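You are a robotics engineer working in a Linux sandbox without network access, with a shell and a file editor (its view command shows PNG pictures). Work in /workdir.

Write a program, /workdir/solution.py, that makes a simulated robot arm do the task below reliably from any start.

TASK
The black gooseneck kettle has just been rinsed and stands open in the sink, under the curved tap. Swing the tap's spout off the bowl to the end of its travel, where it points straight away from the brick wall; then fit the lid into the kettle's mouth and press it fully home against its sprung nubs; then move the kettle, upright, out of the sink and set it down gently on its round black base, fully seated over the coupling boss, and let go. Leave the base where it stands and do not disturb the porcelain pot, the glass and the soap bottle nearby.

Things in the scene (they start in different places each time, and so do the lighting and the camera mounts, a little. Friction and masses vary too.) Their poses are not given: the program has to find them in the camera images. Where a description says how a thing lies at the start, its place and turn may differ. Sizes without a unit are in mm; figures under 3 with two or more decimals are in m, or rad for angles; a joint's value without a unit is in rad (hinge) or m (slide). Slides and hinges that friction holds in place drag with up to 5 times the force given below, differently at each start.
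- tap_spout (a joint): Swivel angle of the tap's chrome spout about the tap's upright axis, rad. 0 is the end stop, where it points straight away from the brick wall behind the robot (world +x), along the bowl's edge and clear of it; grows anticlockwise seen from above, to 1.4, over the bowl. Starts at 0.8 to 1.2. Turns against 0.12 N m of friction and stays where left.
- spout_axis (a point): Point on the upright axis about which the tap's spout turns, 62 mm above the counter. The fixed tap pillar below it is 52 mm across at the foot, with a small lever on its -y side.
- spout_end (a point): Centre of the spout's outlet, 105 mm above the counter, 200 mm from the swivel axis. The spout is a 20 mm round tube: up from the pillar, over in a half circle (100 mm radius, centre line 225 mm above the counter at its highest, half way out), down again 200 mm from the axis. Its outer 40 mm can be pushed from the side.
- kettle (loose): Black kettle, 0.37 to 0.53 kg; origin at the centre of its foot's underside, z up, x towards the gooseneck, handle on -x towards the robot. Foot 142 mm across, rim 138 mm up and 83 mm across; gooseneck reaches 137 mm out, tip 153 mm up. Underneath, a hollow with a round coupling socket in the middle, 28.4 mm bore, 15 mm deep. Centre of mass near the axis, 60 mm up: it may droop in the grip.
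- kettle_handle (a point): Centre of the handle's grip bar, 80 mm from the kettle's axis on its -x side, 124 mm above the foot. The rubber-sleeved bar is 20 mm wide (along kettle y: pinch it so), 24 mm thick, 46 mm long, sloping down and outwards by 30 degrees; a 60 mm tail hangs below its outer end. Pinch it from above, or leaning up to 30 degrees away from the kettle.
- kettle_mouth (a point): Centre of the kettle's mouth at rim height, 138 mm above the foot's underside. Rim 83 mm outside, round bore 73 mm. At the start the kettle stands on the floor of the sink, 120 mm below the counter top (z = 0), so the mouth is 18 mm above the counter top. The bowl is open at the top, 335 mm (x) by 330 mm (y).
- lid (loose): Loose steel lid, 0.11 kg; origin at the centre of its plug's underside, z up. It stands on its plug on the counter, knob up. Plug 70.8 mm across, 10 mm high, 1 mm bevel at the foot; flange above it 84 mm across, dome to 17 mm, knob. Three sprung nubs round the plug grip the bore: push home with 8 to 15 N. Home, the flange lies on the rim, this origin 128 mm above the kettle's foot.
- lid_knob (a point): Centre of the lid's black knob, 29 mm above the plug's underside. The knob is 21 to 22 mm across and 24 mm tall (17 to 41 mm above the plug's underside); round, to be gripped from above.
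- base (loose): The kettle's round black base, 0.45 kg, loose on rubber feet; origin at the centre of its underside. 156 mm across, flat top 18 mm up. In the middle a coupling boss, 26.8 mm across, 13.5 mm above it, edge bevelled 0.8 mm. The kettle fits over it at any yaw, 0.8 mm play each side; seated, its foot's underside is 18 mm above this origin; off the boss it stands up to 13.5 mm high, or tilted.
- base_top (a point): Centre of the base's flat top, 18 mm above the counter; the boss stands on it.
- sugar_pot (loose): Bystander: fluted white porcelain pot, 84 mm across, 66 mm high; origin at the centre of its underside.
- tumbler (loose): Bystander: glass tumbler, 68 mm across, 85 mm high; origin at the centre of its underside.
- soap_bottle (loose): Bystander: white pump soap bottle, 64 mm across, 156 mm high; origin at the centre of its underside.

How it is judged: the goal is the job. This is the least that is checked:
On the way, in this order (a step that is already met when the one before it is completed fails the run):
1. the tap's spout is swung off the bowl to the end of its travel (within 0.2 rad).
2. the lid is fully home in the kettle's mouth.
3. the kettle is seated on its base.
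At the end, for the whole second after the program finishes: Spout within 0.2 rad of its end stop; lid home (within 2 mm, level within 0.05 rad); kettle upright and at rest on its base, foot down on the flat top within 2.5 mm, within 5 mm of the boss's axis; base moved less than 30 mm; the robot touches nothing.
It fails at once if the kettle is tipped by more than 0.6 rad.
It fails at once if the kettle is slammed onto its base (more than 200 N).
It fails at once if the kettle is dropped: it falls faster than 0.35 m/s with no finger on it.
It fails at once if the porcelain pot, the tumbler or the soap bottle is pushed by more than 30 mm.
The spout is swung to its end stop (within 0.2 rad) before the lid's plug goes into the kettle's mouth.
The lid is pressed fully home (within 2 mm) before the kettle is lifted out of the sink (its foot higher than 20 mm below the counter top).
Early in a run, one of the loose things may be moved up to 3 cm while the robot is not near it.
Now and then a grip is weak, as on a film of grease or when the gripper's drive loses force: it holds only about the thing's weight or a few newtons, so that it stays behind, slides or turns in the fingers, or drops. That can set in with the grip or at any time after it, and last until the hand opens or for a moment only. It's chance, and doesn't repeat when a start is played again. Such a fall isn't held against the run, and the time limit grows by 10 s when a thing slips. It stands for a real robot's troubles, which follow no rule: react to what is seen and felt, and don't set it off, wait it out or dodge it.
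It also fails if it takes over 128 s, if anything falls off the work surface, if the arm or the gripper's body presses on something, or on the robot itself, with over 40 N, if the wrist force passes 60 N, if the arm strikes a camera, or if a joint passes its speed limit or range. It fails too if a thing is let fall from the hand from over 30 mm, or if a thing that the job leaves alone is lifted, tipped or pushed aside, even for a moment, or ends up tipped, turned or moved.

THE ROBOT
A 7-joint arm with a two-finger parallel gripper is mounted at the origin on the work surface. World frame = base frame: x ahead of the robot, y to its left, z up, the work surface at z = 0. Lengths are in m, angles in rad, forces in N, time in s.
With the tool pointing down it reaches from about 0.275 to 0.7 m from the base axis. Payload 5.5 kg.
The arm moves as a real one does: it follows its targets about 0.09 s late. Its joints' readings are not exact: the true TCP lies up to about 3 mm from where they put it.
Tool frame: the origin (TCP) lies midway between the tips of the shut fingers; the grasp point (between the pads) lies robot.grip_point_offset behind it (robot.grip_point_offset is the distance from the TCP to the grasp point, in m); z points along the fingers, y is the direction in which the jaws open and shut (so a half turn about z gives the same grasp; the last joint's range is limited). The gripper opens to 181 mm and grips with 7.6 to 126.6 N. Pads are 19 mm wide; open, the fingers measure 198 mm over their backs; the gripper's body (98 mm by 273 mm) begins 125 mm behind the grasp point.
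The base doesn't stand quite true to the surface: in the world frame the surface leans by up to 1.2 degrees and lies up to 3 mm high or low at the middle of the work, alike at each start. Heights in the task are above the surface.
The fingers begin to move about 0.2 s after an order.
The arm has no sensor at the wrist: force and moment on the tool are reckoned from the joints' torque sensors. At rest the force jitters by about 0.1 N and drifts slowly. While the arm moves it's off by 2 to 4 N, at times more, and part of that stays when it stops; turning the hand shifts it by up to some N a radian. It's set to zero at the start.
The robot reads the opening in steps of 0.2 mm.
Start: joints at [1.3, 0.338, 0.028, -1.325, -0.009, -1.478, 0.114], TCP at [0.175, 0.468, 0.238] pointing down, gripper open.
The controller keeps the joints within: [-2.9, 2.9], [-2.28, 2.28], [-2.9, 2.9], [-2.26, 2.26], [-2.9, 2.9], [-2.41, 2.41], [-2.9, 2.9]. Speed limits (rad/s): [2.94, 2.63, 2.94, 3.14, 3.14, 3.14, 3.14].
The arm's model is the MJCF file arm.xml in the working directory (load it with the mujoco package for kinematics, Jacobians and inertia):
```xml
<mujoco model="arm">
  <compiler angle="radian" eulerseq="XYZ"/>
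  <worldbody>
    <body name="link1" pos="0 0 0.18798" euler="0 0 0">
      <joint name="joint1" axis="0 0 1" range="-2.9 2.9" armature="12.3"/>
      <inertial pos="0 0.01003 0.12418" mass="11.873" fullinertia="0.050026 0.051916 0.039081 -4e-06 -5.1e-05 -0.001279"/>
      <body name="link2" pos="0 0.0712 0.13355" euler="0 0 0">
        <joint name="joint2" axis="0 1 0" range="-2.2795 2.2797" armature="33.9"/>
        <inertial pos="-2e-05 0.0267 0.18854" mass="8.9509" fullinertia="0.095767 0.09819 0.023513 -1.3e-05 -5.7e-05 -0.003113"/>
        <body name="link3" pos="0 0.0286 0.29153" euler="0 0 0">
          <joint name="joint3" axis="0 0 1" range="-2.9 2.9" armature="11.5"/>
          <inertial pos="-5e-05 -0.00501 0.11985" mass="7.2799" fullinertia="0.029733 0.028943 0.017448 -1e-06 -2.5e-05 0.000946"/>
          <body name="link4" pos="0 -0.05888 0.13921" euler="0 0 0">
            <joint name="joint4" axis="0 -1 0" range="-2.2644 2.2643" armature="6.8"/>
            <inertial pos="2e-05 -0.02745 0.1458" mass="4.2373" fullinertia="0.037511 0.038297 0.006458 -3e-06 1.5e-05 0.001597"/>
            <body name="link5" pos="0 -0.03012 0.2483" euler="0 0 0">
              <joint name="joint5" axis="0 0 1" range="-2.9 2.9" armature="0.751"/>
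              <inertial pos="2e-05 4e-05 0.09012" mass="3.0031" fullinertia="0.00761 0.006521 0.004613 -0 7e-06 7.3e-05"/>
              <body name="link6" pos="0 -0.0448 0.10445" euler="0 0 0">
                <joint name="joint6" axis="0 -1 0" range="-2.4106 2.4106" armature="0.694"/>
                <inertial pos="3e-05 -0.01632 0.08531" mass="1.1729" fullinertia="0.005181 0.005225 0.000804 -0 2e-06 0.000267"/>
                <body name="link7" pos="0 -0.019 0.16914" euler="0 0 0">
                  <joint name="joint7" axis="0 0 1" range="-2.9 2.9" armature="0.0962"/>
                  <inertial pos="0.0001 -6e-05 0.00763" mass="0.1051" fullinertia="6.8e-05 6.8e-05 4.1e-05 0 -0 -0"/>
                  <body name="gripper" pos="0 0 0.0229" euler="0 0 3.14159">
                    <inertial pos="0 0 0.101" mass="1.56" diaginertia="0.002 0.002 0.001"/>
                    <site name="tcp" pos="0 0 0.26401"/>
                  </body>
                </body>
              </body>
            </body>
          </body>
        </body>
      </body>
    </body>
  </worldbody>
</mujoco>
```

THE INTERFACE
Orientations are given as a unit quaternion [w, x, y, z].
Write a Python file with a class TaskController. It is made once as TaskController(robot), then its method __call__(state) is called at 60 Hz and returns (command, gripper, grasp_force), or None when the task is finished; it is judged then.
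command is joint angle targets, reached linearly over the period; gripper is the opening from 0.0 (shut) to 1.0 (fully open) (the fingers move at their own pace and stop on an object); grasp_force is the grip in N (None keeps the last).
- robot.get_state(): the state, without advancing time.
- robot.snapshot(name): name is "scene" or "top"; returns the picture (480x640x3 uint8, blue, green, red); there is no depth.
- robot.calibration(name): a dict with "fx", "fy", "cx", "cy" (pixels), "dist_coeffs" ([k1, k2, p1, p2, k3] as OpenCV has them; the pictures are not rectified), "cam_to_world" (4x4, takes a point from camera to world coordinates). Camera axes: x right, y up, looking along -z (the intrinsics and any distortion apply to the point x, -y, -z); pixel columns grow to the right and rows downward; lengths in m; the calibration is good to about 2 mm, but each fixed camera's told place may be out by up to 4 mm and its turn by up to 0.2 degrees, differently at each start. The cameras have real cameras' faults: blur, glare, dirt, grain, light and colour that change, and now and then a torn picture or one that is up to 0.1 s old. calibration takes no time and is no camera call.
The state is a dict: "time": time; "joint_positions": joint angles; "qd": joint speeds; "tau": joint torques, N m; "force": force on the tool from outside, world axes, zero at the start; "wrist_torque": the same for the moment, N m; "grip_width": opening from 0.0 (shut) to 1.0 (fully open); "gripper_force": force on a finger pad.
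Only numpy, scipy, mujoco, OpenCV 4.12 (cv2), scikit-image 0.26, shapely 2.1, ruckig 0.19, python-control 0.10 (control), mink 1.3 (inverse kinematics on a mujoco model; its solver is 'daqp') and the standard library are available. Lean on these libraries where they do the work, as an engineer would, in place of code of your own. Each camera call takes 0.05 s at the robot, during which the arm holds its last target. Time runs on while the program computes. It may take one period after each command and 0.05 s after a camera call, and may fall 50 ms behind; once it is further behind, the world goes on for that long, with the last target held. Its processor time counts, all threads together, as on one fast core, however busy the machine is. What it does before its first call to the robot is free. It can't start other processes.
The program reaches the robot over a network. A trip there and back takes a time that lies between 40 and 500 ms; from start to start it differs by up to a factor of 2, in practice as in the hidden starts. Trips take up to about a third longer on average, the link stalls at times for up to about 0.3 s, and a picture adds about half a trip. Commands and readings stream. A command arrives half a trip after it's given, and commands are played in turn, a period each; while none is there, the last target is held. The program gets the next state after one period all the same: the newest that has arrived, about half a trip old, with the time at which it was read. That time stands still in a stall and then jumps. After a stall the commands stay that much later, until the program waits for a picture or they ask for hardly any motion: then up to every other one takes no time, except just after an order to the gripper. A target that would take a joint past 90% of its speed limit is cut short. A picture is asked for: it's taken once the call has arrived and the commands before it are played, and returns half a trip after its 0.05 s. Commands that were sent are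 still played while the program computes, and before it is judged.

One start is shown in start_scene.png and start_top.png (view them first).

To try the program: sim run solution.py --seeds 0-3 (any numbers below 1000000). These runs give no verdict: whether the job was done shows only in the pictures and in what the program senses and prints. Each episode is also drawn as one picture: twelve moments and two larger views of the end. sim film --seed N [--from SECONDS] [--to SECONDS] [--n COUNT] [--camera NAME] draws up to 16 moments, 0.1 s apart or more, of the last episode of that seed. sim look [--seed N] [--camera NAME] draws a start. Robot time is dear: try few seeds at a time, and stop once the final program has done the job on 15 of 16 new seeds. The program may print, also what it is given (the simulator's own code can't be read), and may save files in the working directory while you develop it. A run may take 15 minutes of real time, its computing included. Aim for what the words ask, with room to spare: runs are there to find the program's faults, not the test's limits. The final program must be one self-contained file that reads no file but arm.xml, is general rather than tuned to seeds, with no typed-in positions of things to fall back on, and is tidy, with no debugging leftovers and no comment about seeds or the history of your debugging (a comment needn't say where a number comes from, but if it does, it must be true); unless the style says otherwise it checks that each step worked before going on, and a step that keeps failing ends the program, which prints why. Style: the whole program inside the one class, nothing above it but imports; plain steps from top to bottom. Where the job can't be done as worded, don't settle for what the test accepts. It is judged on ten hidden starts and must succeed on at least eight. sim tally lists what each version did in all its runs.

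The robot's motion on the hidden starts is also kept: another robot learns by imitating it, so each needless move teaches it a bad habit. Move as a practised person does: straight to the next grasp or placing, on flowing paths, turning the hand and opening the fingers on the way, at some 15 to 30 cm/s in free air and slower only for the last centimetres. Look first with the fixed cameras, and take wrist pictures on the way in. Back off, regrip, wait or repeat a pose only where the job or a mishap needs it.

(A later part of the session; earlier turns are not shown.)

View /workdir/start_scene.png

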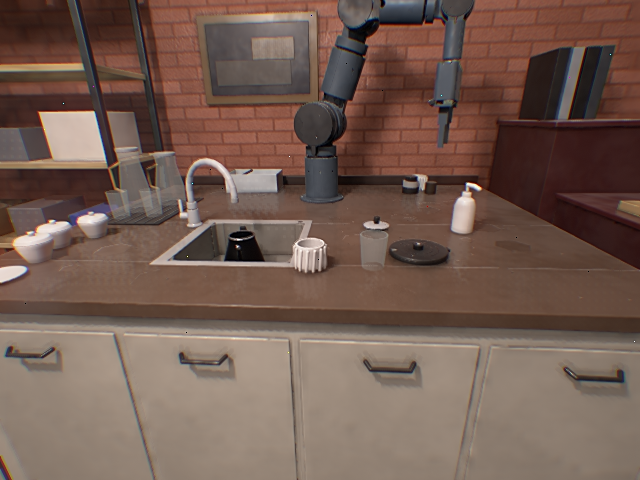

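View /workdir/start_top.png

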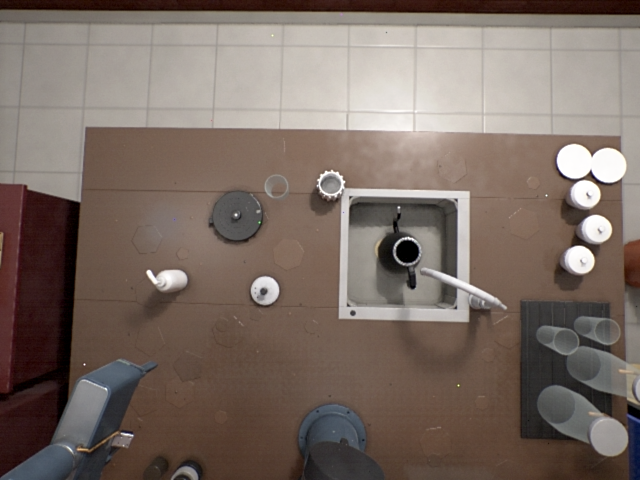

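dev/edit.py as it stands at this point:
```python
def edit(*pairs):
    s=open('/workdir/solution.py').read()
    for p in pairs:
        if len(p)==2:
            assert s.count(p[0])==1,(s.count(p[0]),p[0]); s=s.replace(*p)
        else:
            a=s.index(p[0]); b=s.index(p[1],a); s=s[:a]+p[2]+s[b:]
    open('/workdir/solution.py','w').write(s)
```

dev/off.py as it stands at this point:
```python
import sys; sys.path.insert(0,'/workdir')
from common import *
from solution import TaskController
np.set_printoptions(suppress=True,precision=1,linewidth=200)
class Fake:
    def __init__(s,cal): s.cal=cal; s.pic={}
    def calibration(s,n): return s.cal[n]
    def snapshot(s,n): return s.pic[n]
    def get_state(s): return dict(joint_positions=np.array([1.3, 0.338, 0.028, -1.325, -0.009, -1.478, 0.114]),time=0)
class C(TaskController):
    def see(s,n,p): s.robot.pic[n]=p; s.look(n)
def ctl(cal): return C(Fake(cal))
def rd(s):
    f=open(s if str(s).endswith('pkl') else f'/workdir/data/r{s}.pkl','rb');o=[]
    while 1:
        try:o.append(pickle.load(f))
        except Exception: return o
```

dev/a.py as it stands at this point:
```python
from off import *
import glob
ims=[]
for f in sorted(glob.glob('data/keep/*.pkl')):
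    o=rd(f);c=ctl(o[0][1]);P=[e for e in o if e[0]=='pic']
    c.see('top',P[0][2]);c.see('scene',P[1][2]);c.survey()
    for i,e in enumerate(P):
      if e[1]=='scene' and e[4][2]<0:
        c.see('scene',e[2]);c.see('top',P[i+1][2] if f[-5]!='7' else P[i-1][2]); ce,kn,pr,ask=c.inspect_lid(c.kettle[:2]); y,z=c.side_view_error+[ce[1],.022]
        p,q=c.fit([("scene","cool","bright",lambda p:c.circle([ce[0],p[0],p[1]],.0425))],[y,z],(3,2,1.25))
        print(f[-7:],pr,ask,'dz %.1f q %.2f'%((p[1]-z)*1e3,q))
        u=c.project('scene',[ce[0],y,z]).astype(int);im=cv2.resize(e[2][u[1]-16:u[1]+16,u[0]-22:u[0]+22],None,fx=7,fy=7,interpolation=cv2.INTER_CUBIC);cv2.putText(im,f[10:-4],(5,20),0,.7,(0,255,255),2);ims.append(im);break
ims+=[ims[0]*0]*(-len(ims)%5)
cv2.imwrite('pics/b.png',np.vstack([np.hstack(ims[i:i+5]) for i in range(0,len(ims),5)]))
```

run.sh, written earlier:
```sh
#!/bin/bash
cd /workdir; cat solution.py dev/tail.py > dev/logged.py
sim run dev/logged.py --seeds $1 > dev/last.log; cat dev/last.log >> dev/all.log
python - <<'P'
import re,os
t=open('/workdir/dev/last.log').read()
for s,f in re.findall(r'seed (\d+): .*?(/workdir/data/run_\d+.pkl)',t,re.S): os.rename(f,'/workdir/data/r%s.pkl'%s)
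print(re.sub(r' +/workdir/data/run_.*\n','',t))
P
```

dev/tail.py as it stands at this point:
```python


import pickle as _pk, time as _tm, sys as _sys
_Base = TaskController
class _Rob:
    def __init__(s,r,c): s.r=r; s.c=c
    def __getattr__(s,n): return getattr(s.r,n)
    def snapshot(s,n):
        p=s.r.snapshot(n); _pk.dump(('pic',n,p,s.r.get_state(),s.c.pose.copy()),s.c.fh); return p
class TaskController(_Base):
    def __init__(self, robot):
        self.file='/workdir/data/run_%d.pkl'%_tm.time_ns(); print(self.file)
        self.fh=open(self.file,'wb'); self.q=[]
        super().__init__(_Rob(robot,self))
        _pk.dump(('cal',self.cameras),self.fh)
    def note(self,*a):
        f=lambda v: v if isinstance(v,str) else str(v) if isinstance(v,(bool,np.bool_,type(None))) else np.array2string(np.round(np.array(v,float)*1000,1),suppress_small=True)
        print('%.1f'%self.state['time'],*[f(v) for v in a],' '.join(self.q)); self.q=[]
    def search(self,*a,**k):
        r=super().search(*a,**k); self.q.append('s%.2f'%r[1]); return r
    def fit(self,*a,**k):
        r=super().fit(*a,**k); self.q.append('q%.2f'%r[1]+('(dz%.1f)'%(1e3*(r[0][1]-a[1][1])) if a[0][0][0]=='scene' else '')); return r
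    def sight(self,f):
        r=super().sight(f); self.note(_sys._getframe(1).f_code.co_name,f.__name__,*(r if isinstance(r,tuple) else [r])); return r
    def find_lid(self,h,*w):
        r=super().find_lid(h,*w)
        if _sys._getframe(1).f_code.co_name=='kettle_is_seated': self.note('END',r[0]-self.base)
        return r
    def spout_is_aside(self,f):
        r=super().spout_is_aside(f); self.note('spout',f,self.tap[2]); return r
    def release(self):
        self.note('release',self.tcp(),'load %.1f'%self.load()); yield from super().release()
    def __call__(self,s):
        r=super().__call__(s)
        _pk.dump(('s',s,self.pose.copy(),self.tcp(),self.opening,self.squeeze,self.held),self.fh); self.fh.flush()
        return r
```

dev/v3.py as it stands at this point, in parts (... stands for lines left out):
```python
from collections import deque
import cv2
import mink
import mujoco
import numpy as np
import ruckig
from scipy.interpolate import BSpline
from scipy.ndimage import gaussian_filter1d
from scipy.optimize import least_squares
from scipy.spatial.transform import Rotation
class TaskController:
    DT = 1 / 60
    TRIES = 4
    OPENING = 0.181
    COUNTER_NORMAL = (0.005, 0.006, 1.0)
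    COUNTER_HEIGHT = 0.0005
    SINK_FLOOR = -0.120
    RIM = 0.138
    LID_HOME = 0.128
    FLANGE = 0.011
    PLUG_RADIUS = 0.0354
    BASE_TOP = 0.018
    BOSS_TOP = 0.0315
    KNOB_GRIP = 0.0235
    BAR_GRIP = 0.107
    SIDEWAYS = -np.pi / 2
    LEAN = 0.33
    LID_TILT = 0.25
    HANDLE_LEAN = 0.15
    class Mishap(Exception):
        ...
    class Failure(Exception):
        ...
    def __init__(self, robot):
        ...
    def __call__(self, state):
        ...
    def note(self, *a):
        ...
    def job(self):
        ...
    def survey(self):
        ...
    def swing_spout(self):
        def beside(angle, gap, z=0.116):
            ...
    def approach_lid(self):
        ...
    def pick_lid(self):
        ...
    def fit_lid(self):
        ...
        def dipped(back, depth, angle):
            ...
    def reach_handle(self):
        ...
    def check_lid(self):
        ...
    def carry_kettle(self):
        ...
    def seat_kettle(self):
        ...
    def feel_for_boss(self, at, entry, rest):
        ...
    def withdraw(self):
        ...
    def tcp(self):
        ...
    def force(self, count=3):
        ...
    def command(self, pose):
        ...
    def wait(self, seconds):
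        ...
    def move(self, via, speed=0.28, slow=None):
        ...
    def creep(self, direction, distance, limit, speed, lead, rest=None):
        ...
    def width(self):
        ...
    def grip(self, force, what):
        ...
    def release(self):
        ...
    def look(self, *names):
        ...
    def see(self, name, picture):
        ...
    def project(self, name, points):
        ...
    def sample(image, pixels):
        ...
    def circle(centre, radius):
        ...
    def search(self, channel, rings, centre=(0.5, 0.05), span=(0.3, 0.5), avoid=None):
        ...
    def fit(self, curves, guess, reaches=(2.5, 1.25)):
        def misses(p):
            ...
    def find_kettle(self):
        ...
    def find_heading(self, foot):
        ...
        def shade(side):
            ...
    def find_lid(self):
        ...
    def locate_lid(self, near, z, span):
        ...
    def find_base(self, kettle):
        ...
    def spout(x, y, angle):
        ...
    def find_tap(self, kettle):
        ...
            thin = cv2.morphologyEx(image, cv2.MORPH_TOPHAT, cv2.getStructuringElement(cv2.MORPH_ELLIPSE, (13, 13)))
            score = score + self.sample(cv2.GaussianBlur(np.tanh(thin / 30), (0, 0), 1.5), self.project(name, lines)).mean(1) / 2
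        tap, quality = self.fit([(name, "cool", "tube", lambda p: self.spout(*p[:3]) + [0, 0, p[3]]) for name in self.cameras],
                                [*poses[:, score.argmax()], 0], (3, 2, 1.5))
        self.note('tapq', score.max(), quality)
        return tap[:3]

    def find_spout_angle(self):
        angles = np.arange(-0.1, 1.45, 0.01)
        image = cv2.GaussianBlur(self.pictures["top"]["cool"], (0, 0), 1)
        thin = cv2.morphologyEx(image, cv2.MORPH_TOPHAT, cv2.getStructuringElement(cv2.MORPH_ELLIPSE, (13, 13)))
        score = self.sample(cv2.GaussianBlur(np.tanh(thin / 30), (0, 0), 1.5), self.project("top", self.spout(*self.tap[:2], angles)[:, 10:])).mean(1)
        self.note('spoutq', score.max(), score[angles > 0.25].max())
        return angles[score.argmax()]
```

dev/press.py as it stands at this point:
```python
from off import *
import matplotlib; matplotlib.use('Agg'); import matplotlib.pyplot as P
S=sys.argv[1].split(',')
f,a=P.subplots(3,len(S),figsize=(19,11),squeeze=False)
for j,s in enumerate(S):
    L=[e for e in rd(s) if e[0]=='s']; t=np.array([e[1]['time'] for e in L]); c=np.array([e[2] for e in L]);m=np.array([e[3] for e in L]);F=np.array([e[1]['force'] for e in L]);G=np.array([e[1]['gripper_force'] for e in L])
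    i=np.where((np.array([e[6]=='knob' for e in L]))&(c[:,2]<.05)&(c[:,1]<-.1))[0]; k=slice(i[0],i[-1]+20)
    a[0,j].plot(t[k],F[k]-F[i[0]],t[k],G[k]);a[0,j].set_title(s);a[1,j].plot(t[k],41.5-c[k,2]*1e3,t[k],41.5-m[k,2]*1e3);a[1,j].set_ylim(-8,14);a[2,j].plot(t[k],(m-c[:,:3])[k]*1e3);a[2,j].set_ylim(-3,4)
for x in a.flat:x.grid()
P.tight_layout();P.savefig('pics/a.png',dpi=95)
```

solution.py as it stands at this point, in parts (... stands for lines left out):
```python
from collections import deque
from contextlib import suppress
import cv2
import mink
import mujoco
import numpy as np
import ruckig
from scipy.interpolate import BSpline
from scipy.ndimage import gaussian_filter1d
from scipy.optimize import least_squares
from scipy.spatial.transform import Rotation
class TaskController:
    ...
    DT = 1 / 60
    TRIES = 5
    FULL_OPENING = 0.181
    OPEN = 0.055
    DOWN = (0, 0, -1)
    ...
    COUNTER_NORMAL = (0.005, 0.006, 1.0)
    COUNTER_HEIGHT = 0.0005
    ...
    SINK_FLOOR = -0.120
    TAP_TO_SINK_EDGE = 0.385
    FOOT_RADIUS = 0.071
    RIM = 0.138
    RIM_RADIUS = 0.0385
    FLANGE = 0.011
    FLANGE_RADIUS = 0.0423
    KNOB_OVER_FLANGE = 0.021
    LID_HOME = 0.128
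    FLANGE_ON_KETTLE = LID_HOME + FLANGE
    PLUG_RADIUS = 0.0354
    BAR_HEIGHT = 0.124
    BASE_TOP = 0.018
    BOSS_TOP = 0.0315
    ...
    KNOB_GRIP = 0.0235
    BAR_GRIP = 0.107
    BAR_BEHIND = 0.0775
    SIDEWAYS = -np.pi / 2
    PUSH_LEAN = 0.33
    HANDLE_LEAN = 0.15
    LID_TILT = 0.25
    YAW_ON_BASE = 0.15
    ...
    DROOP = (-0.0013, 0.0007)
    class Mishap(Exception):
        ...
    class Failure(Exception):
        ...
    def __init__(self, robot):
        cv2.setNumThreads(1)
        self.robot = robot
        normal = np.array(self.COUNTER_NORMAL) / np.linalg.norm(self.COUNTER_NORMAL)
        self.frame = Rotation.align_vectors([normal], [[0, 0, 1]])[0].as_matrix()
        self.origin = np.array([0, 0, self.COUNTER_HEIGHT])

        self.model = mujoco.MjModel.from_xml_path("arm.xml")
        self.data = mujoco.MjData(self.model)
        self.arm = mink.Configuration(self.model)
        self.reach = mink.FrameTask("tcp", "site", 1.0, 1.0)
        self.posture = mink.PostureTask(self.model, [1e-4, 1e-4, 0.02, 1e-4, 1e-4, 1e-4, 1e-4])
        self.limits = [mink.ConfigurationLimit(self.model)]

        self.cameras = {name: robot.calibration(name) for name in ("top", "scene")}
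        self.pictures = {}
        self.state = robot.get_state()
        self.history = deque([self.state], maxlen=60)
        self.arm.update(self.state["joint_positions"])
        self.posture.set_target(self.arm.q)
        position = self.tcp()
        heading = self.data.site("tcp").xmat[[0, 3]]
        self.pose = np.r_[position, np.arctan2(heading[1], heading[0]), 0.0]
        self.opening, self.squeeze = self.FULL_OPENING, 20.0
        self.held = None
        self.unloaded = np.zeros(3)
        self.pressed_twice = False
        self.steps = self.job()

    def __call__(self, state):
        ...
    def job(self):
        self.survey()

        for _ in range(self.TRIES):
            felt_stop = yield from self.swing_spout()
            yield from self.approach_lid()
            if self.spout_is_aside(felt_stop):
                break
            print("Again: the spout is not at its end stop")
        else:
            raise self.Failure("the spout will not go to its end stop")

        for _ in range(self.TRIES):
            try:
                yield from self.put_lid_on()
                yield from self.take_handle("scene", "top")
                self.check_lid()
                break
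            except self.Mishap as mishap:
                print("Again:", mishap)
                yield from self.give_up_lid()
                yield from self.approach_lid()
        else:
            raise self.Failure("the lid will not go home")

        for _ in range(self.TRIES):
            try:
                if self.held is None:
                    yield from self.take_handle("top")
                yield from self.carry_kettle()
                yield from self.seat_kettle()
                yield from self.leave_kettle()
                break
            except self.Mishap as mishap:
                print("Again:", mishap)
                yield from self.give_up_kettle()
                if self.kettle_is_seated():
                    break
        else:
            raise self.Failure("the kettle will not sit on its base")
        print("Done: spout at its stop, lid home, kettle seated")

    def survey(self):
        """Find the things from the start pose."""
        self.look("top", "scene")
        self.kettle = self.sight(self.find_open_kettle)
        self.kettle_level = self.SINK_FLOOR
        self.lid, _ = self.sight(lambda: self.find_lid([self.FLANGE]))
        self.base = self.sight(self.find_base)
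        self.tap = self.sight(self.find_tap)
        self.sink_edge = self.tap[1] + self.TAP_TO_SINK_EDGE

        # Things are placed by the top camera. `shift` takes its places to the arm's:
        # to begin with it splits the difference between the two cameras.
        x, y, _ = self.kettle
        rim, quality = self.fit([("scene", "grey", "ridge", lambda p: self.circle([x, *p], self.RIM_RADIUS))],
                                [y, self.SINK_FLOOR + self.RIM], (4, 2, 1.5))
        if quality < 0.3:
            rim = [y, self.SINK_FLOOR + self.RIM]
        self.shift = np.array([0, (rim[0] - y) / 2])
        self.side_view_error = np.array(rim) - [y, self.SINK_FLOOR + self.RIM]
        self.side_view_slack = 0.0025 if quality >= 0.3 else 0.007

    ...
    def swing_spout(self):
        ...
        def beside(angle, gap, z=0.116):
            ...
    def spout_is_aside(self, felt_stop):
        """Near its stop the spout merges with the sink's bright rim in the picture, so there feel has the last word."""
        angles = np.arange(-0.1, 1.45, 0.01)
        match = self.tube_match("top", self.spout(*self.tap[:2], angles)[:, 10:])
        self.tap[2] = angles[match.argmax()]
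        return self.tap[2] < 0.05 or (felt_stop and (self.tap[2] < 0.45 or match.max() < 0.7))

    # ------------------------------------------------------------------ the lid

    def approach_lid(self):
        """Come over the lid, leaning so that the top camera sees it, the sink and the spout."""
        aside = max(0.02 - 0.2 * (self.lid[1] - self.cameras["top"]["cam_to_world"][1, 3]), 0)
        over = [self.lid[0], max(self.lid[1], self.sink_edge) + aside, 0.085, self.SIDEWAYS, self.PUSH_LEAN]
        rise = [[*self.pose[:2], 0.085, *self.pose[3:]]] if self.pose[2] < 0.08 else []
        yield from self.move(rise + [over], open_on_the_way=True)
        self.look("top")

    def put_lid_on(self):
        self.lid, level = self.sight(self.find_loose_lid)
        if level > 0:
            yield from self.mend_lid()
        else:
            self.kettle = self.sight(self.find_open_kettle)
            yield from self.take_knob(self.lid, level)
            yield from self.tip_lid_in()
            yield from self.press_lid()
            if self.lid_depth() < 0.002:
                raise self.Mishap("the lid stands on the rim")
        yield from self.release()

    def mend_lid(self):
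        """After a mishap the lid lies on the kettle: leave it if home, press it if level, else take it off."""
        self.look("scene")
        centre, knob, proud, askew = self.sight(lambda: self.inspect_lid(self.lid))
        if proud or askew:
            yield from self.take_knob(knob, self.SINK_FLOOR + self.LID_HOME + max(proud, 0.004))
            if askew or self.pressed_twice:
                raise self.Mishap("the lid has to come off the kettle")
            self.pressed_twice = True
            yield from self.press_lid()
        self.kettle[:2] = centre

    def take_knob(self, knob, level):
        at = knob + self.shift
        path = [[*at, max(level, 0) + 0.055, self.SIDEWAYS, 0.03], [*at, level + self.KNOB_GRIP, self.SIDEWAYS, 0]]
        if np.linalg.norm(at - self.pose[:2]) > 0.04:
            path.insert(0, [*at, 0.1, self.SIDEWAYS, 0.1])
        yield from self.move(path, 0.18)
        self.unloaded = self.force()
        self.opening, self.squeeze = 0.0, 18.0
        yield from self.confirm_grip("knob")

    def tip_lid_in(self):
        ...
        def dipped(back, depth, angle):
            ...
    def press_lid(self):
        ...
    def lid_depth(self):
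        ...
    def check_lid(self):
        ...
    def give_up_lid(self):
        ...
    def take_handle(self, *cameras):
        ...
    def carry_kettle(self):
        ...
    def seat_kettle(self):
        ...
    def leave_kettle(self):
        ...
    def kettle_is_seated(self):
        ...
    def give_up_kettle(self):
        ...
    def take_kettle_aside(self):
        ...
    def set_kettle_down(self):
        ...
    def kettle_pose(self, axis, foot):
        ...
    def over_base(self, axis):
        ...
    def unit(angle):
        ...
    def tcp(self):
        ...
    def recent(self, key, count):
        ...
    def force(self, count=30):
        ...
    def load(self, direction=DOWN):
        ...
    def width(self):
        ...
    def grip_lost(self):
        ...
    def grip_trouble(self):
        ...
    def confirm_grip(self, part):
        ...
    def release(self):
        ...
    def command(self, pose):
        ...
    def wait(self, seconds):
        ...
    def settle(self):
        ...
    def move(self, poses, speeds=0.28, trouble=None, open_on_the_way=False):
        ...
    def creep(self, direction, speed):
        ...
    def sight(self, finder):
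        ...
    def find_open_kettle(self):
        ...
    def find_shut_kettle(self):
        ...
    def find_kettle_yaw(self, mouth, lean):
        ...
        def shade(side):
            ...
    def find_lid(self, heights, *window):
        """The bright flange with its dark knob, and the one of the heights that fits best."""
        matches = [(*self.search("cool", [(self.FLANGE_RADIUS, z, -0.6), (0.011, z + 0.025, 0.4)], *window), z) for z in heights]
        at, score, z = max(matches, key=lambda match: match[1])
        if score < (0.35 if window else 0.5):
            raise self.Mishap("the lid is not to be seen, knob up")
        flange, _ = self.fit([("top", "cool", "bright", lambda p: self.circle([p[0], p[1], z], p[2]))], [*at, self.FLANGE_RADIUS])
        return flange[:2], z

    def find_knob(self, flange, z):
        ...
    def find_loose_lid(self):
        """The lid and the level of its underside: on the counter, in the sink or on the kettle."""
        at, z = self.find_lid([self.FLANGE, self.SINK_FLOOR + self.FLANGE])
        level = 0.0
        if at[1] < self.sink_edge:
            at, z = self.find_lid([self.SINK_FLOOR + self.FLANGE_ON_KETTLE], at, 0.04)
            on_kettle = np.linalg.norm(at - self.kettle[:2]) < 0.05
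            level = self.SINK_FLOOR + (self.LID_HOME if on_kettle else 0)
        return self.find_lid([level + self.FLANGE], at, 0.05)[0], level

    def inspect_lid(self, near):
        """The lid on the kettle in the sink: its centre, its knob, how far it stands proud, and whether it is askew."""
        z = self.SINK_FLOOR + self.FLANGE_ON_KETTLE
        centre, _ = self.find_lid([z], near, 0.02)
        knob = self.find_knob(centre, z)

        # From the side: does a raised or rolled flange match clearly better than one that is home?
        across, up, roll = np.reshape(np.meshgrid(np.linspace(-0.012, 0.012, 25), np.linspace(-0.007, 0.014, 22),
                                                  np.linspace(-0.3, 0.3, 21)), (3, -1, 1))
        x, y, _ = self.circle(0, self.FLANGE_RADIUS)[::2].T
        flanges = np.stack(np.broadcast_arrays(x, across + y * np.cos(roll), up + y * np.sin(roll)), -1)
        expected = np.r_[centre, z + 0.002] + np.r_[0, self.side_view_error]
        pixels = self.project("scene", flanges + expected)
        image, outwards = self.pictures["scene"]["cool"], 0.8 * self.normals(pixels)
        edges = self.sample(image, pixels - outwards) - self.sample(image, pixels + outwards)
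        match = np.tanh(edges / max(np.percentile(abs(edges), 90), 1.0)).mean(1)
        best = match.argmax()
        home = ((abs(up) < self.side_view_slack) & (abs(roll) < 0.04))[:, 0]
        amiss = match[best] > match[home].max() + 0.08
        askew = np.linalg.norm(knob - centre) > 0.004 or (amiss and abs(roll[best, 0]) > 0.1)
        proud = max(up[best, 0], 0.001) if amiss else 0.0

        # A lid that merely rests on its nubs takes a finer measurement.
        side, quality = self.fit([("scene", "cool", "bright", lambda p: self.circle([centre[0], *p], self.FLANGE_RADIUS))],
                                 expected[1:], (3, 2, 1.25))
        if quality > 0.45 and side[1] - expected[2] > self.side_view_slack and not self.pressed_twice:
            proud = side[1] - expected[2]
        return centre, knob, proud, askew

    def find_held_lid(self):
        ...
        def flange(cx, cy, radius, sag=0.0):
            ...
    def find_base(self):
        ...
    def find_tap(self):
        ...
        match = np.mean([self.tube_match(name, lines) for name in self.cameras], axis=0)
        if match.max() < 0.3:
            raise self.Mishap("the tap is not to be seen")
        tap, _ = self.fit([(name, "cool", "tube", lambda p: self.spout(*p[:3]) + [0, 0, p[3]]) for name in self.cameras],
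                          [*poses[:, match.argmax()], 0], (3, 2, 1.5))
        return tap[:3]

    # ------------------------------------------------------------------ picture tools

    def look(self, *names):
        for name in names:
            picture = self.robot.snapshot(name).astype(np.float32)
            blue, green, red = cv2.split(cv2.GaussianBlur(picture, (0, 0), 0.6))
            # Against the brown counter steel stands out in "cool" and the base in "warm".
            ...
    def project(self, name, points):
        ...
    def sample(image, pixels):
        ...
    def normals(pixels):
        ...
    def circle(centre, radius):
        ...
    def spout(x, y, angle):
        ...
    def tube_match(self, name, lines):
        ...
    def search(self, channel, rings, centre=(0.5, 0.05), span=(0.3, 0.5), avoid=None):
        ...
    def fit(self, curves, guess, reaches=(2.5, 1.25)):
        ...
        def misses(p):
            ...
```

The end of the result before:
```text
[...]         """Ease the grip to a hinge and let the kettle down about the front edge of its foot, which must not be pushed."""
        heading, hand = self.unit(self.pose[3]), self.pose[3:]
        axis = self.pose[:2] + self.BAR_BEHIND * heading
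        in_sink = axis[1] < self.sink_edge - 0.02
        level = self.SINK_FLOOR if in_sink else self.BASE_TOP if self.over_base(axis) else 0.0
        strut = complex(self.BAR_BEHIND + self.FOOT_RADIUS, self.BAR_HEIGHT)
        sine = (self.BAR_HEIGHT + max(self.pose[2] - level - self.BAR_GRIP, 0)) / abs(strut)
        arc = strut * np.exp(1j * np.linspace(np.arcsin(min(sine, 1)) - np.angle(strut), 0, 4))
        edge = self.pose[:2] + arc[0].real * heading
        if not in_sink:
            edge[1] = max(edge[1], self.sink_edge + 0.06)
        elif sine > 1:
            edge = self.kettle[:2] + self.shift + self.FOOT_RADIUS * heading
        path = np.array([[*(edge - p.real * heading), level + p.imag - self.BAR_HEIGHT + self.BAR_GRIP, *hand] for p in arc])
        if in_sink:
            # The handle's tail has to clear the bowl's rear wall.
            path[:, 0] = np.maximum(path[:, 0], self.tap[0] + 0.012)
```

```bash
cd /workdir/dev; python - <<'E'
from edit import edit
edit(
("            if self.spout_is_aside(felt_stop):\n                break\n","            if felt_stop:\n                break\n            self.tap[2] = self.find_spout_angle()\n            if self.tap[2] < 0.05:\n                break\n"),
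("    def spout_is_aside","    # ------------------------------------------------------------------ the lid",""),
("    # ------------------------------------------------------------------ picture tools",'''    def find_spout_angle(self):
        angles = np.arange(-0.1, 1.45, 0.01)
        return angles[self.tube_match("top", self.spout(*self.tap[:2], angles)[:, 10:]).argmax()]

    # ------------------------------------------------------------------ picture tools'''),
("                yield from self.give_up_lid()\n                yield from self.approach_lid()","                yield from self.give_up_lid()\n                yield from self.approach_lid(wider=0.035)"),
('''    def approach_lid(self):
        """Come over the lid, leaning so that the top camera sees it, the sink and the spout."""
        aside = max(''','''    def approach_lid(self, wider=0.0):
        """Come over the lid, leaning and a little aside, so that the top camera sees it and the sink."""
        aside = wider + max('''),
("        if np.linalg.norm(at - self.pose[:2]) > 0.04:\n            path.insert(0, [*at, 0.1, self.SIDEWAYS, 0.1])","        if np.linalg.norm(at - self.pose[:2]) > 0.06:\n            path.insert(0, [*at, self.pose[2], self.SIDEWAYS, 0.1])"),
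('''                raise self.Mishap("the lid stands on the rim")
''','''                raise self.Mishap("the lid stands on the rim")
            self.felt_home = 0.0088 < self.lid_depth() < 0.0112
'''),
("            self.pressed_twice = True\n","            self.pressed_twice = self.felt_home = True\n"),
("        self.pressed_twice = False\n","        self.felt_home = self.pressed_twice = False\n"),
("        # A lid that merely rests","        return centre, knob, proud, askew",'''        if not self.felt_home:
            # A lid that merely rests on its nubs takes a finer measurement.
            side, quality = self.fit([("scene", "cool", "bright", lambda p: self.circle([centre[0], *p], self.FLANGE_RADIUS))],
                                     expected[1:], (3, 2, 1.25))
            if quality > 0.45 and side[1] - expected[2] > self.side_view_slack:
                proud = side[1] - expected[2]
'''),
("            self.kettle = self.sight(self.find_open_kettle)\n            yield from self.take_knob","            self.felt_home = False\n            self.kettle = self.sight(self.find_open_kettle)\n            yield from self.take_knob"),
("        at, z = self.find_lid([self.FLANGE, self.SINK_FLOOR + self.FLANGE])\n","    def inspect_lid",'''        if self.lid[1] > self.sink_edge:
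            with suppress(self.Mishap):
                return self.find_lid([self.FLANGE], self.lid, 0.04)[0], 0.0
        at, _ = self.find_lid([self.FLANGE, self.SINK_FLOOR + self.FLANGE])
        level = 0.0
        if at[1] < self.sink_edge:
            at, _ = self.find_lid([self.SINK_FLOOR + self.FLANGE_ON_KETTLE], at, 0.04)
            on_kettle = np.linalg.norm(at - self.kettle[:2]) < 0.05
            level = self.SINK_FLOOR + (self.LID_HOME if on_kettle else 0)
        return self.find_lid([level + self.FLANGE], at, 0.05)[0], level

'''),
("(0.011, z + 0.025, 0.4)","(0.010, z + 0.025, 0.4)"),
)
s=open('tail.py').read()
a=s.index("    def spout_is_aside");b=s.index("    def release")
open('tail.py','w').write(s[:a]+s[b:])
E
cd ..; cat > dev/a.py <<'E'
from off import *
import glob
for f in sorted(glob.glob('data/r*.pkl')):
    o=rd(f)
    if o[0][0]!='cal': continue
    c=ctl(o[0][1]);P=[e for e in o if e[0]=='pic']
    c.see('top',P[0][2]);c.see('scene',P[1][2]);c.survey(); R=[(.0423,.011,-.6),(.010,.036,.4)]
    out=[c.search('cool',R)[1],c.search('cool',R,avoid=c.lid)[1]]
    c.see('top',P[2][2]); out+=[c.search('cool',R,c.lid,.04)[1],c.search('cool',R,avoid=c.lid)[1]]
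    c.see('top',P[-1][2]); out+=[c.search('cool',R,c.lid,.04)[1]]
    print(f,'survey/other, approach/other, empty place',np.array(out)*100)
E
python dev/a.py
cat > dev/inj.py <<'E'


_Log = TaskController
class TaskController(_Log):
    def survey(self):
        super().survey(); self.lid=self.lid+[.015,-.027]
E
dev/run.sh 3 dev/inj.py | grep -v survey
cat > dev/speed.py <<'E'
from off import *
import matplotlib; matplotlib.use('Agg'); import matplotlib.pyplot as P
L=[e for e in rd(sys.argv[1]) if e[0]=='s'];t=np.array([e[1]['time'] for e in L]);m=np.array([e[3] for e in L]);q=np.array([e[1]['joint_positions'] for e in L]);t,i=np.unique(t,return_index=True);m=m[i];q=q[i]
f,a=P.subplots(3,1,figsize=(16,10));a[0].plot(t[3:],np.linalg.norm(m[3:]-m[:-3],axis=1)/(t[3:]-t[:-3]));a[1].plot(t,m);a[2].plot(t,q)
for x in a:x.grid()
P.tight_layout();P.savefig('pics/a.png',dpi=90)
E
python dev/speed.py 14
```

View /workdir/pics/a.png

```text
data/r0.pkl survey/other, approach/other, empty place [91.6 55.2 74.  47.   8.5]
data/r1.pkl survey/other, approach/other, empty place [94.8 65.1 88.7 57.6 18. ]
data/r10.pkl survey/other, approach/other, empty place [92.6 58.5 86.2 57.8 22.6]
data/r11.pkl survey/other, approach/other, empty place [79.4 59.5 80.5 46.4 13.4]
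data/r12.pkl survey/other, approach/other, empty place [92.8 71.6 87.2 70.9 20.4]
data/r13.pkl survey/other, approach/other, empty place [85.4 39.8 75.3 40.  30.9]
data/r14.pkl survey/other, approach/other, empty place [91.4 44.3 86.6 42.9 13.2]
data/r15.pkl survey/other, approach/other, empty place [93.8 53.1 83.8 52.4 23.7]
data/r2.pkl survey/other, approach/other, empty place [88.6 54.3 81.1 39.9 15.4]
data/r3.pkl survey/other, approach/other, empty place [88.8 61.2 59.  45.  24.2]
data/r4.pkl survey/other, approach/other, empty place [93.9 64.1 84.1 61.2 25.6]
data/r5.pkl survey/other, approach/other, empty place [91.7 43.2 73.7 44.1 15.3]
data/r6.pkl survey/other, approach/other, empty place [82.  47.9 75.4 53.  12.2]
data/r7.pkl survey/other, approach/other, empty place [93.8 73.1 86.9 71.3 24.8]
data/r8.pkl survey/other, approach/other, empty place [93.5 69.7 86.2 68.3 21.8]
data/r9.pkl survey/other, approach/other, empty place [72.2 45.1 58.6 41.  14.3]
seed 3: ran (37.12 s, 0.4 s of it while the program computed)
  peaks (forces smoothed over 0.04 s; joint_speed as a share of its limit): {'wrist_N': 34.88, 'joint_speed': 0.62}
  printed:
    10.5 put_lid_on find_loose_lid [573.2   1.1] 0. q0.65(dz-1.4) s0.56 q0.67
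    10.5 put_lid_on find_open_kettle [ 549.2 -264.4  -20. ] s0.57 q0.93
    14.8 tip_lid_in find_held_lid [ 0.4 -2. ] s0.69 q0.85 q0.85
    20.5 release [ 549.3 -263.6   31.9] load 24.2 
    23.7 check_lid <lambda> [ 549.6 -266.3] [ 549.3 -266.9] 0. False s0.74 q0.90 q0.93
    23.7 carry_kettle find_base [469.9 312.2] s0.70 q0.67 s0.84 q1.00
    28.8 seat_kettle <lambda> [468.7 312.8] 184.6 s0.84 q1.00
    33.9 release [395.  299.6 126. ] load 8.2 
    35.7 END [ 0.4 -0.6] s0.86 q1.00
    Done: spout at its stop, lid home, kettle seated
seed 3 drawn, picture: /workdir/pics/film_51_3.png
1 run
```

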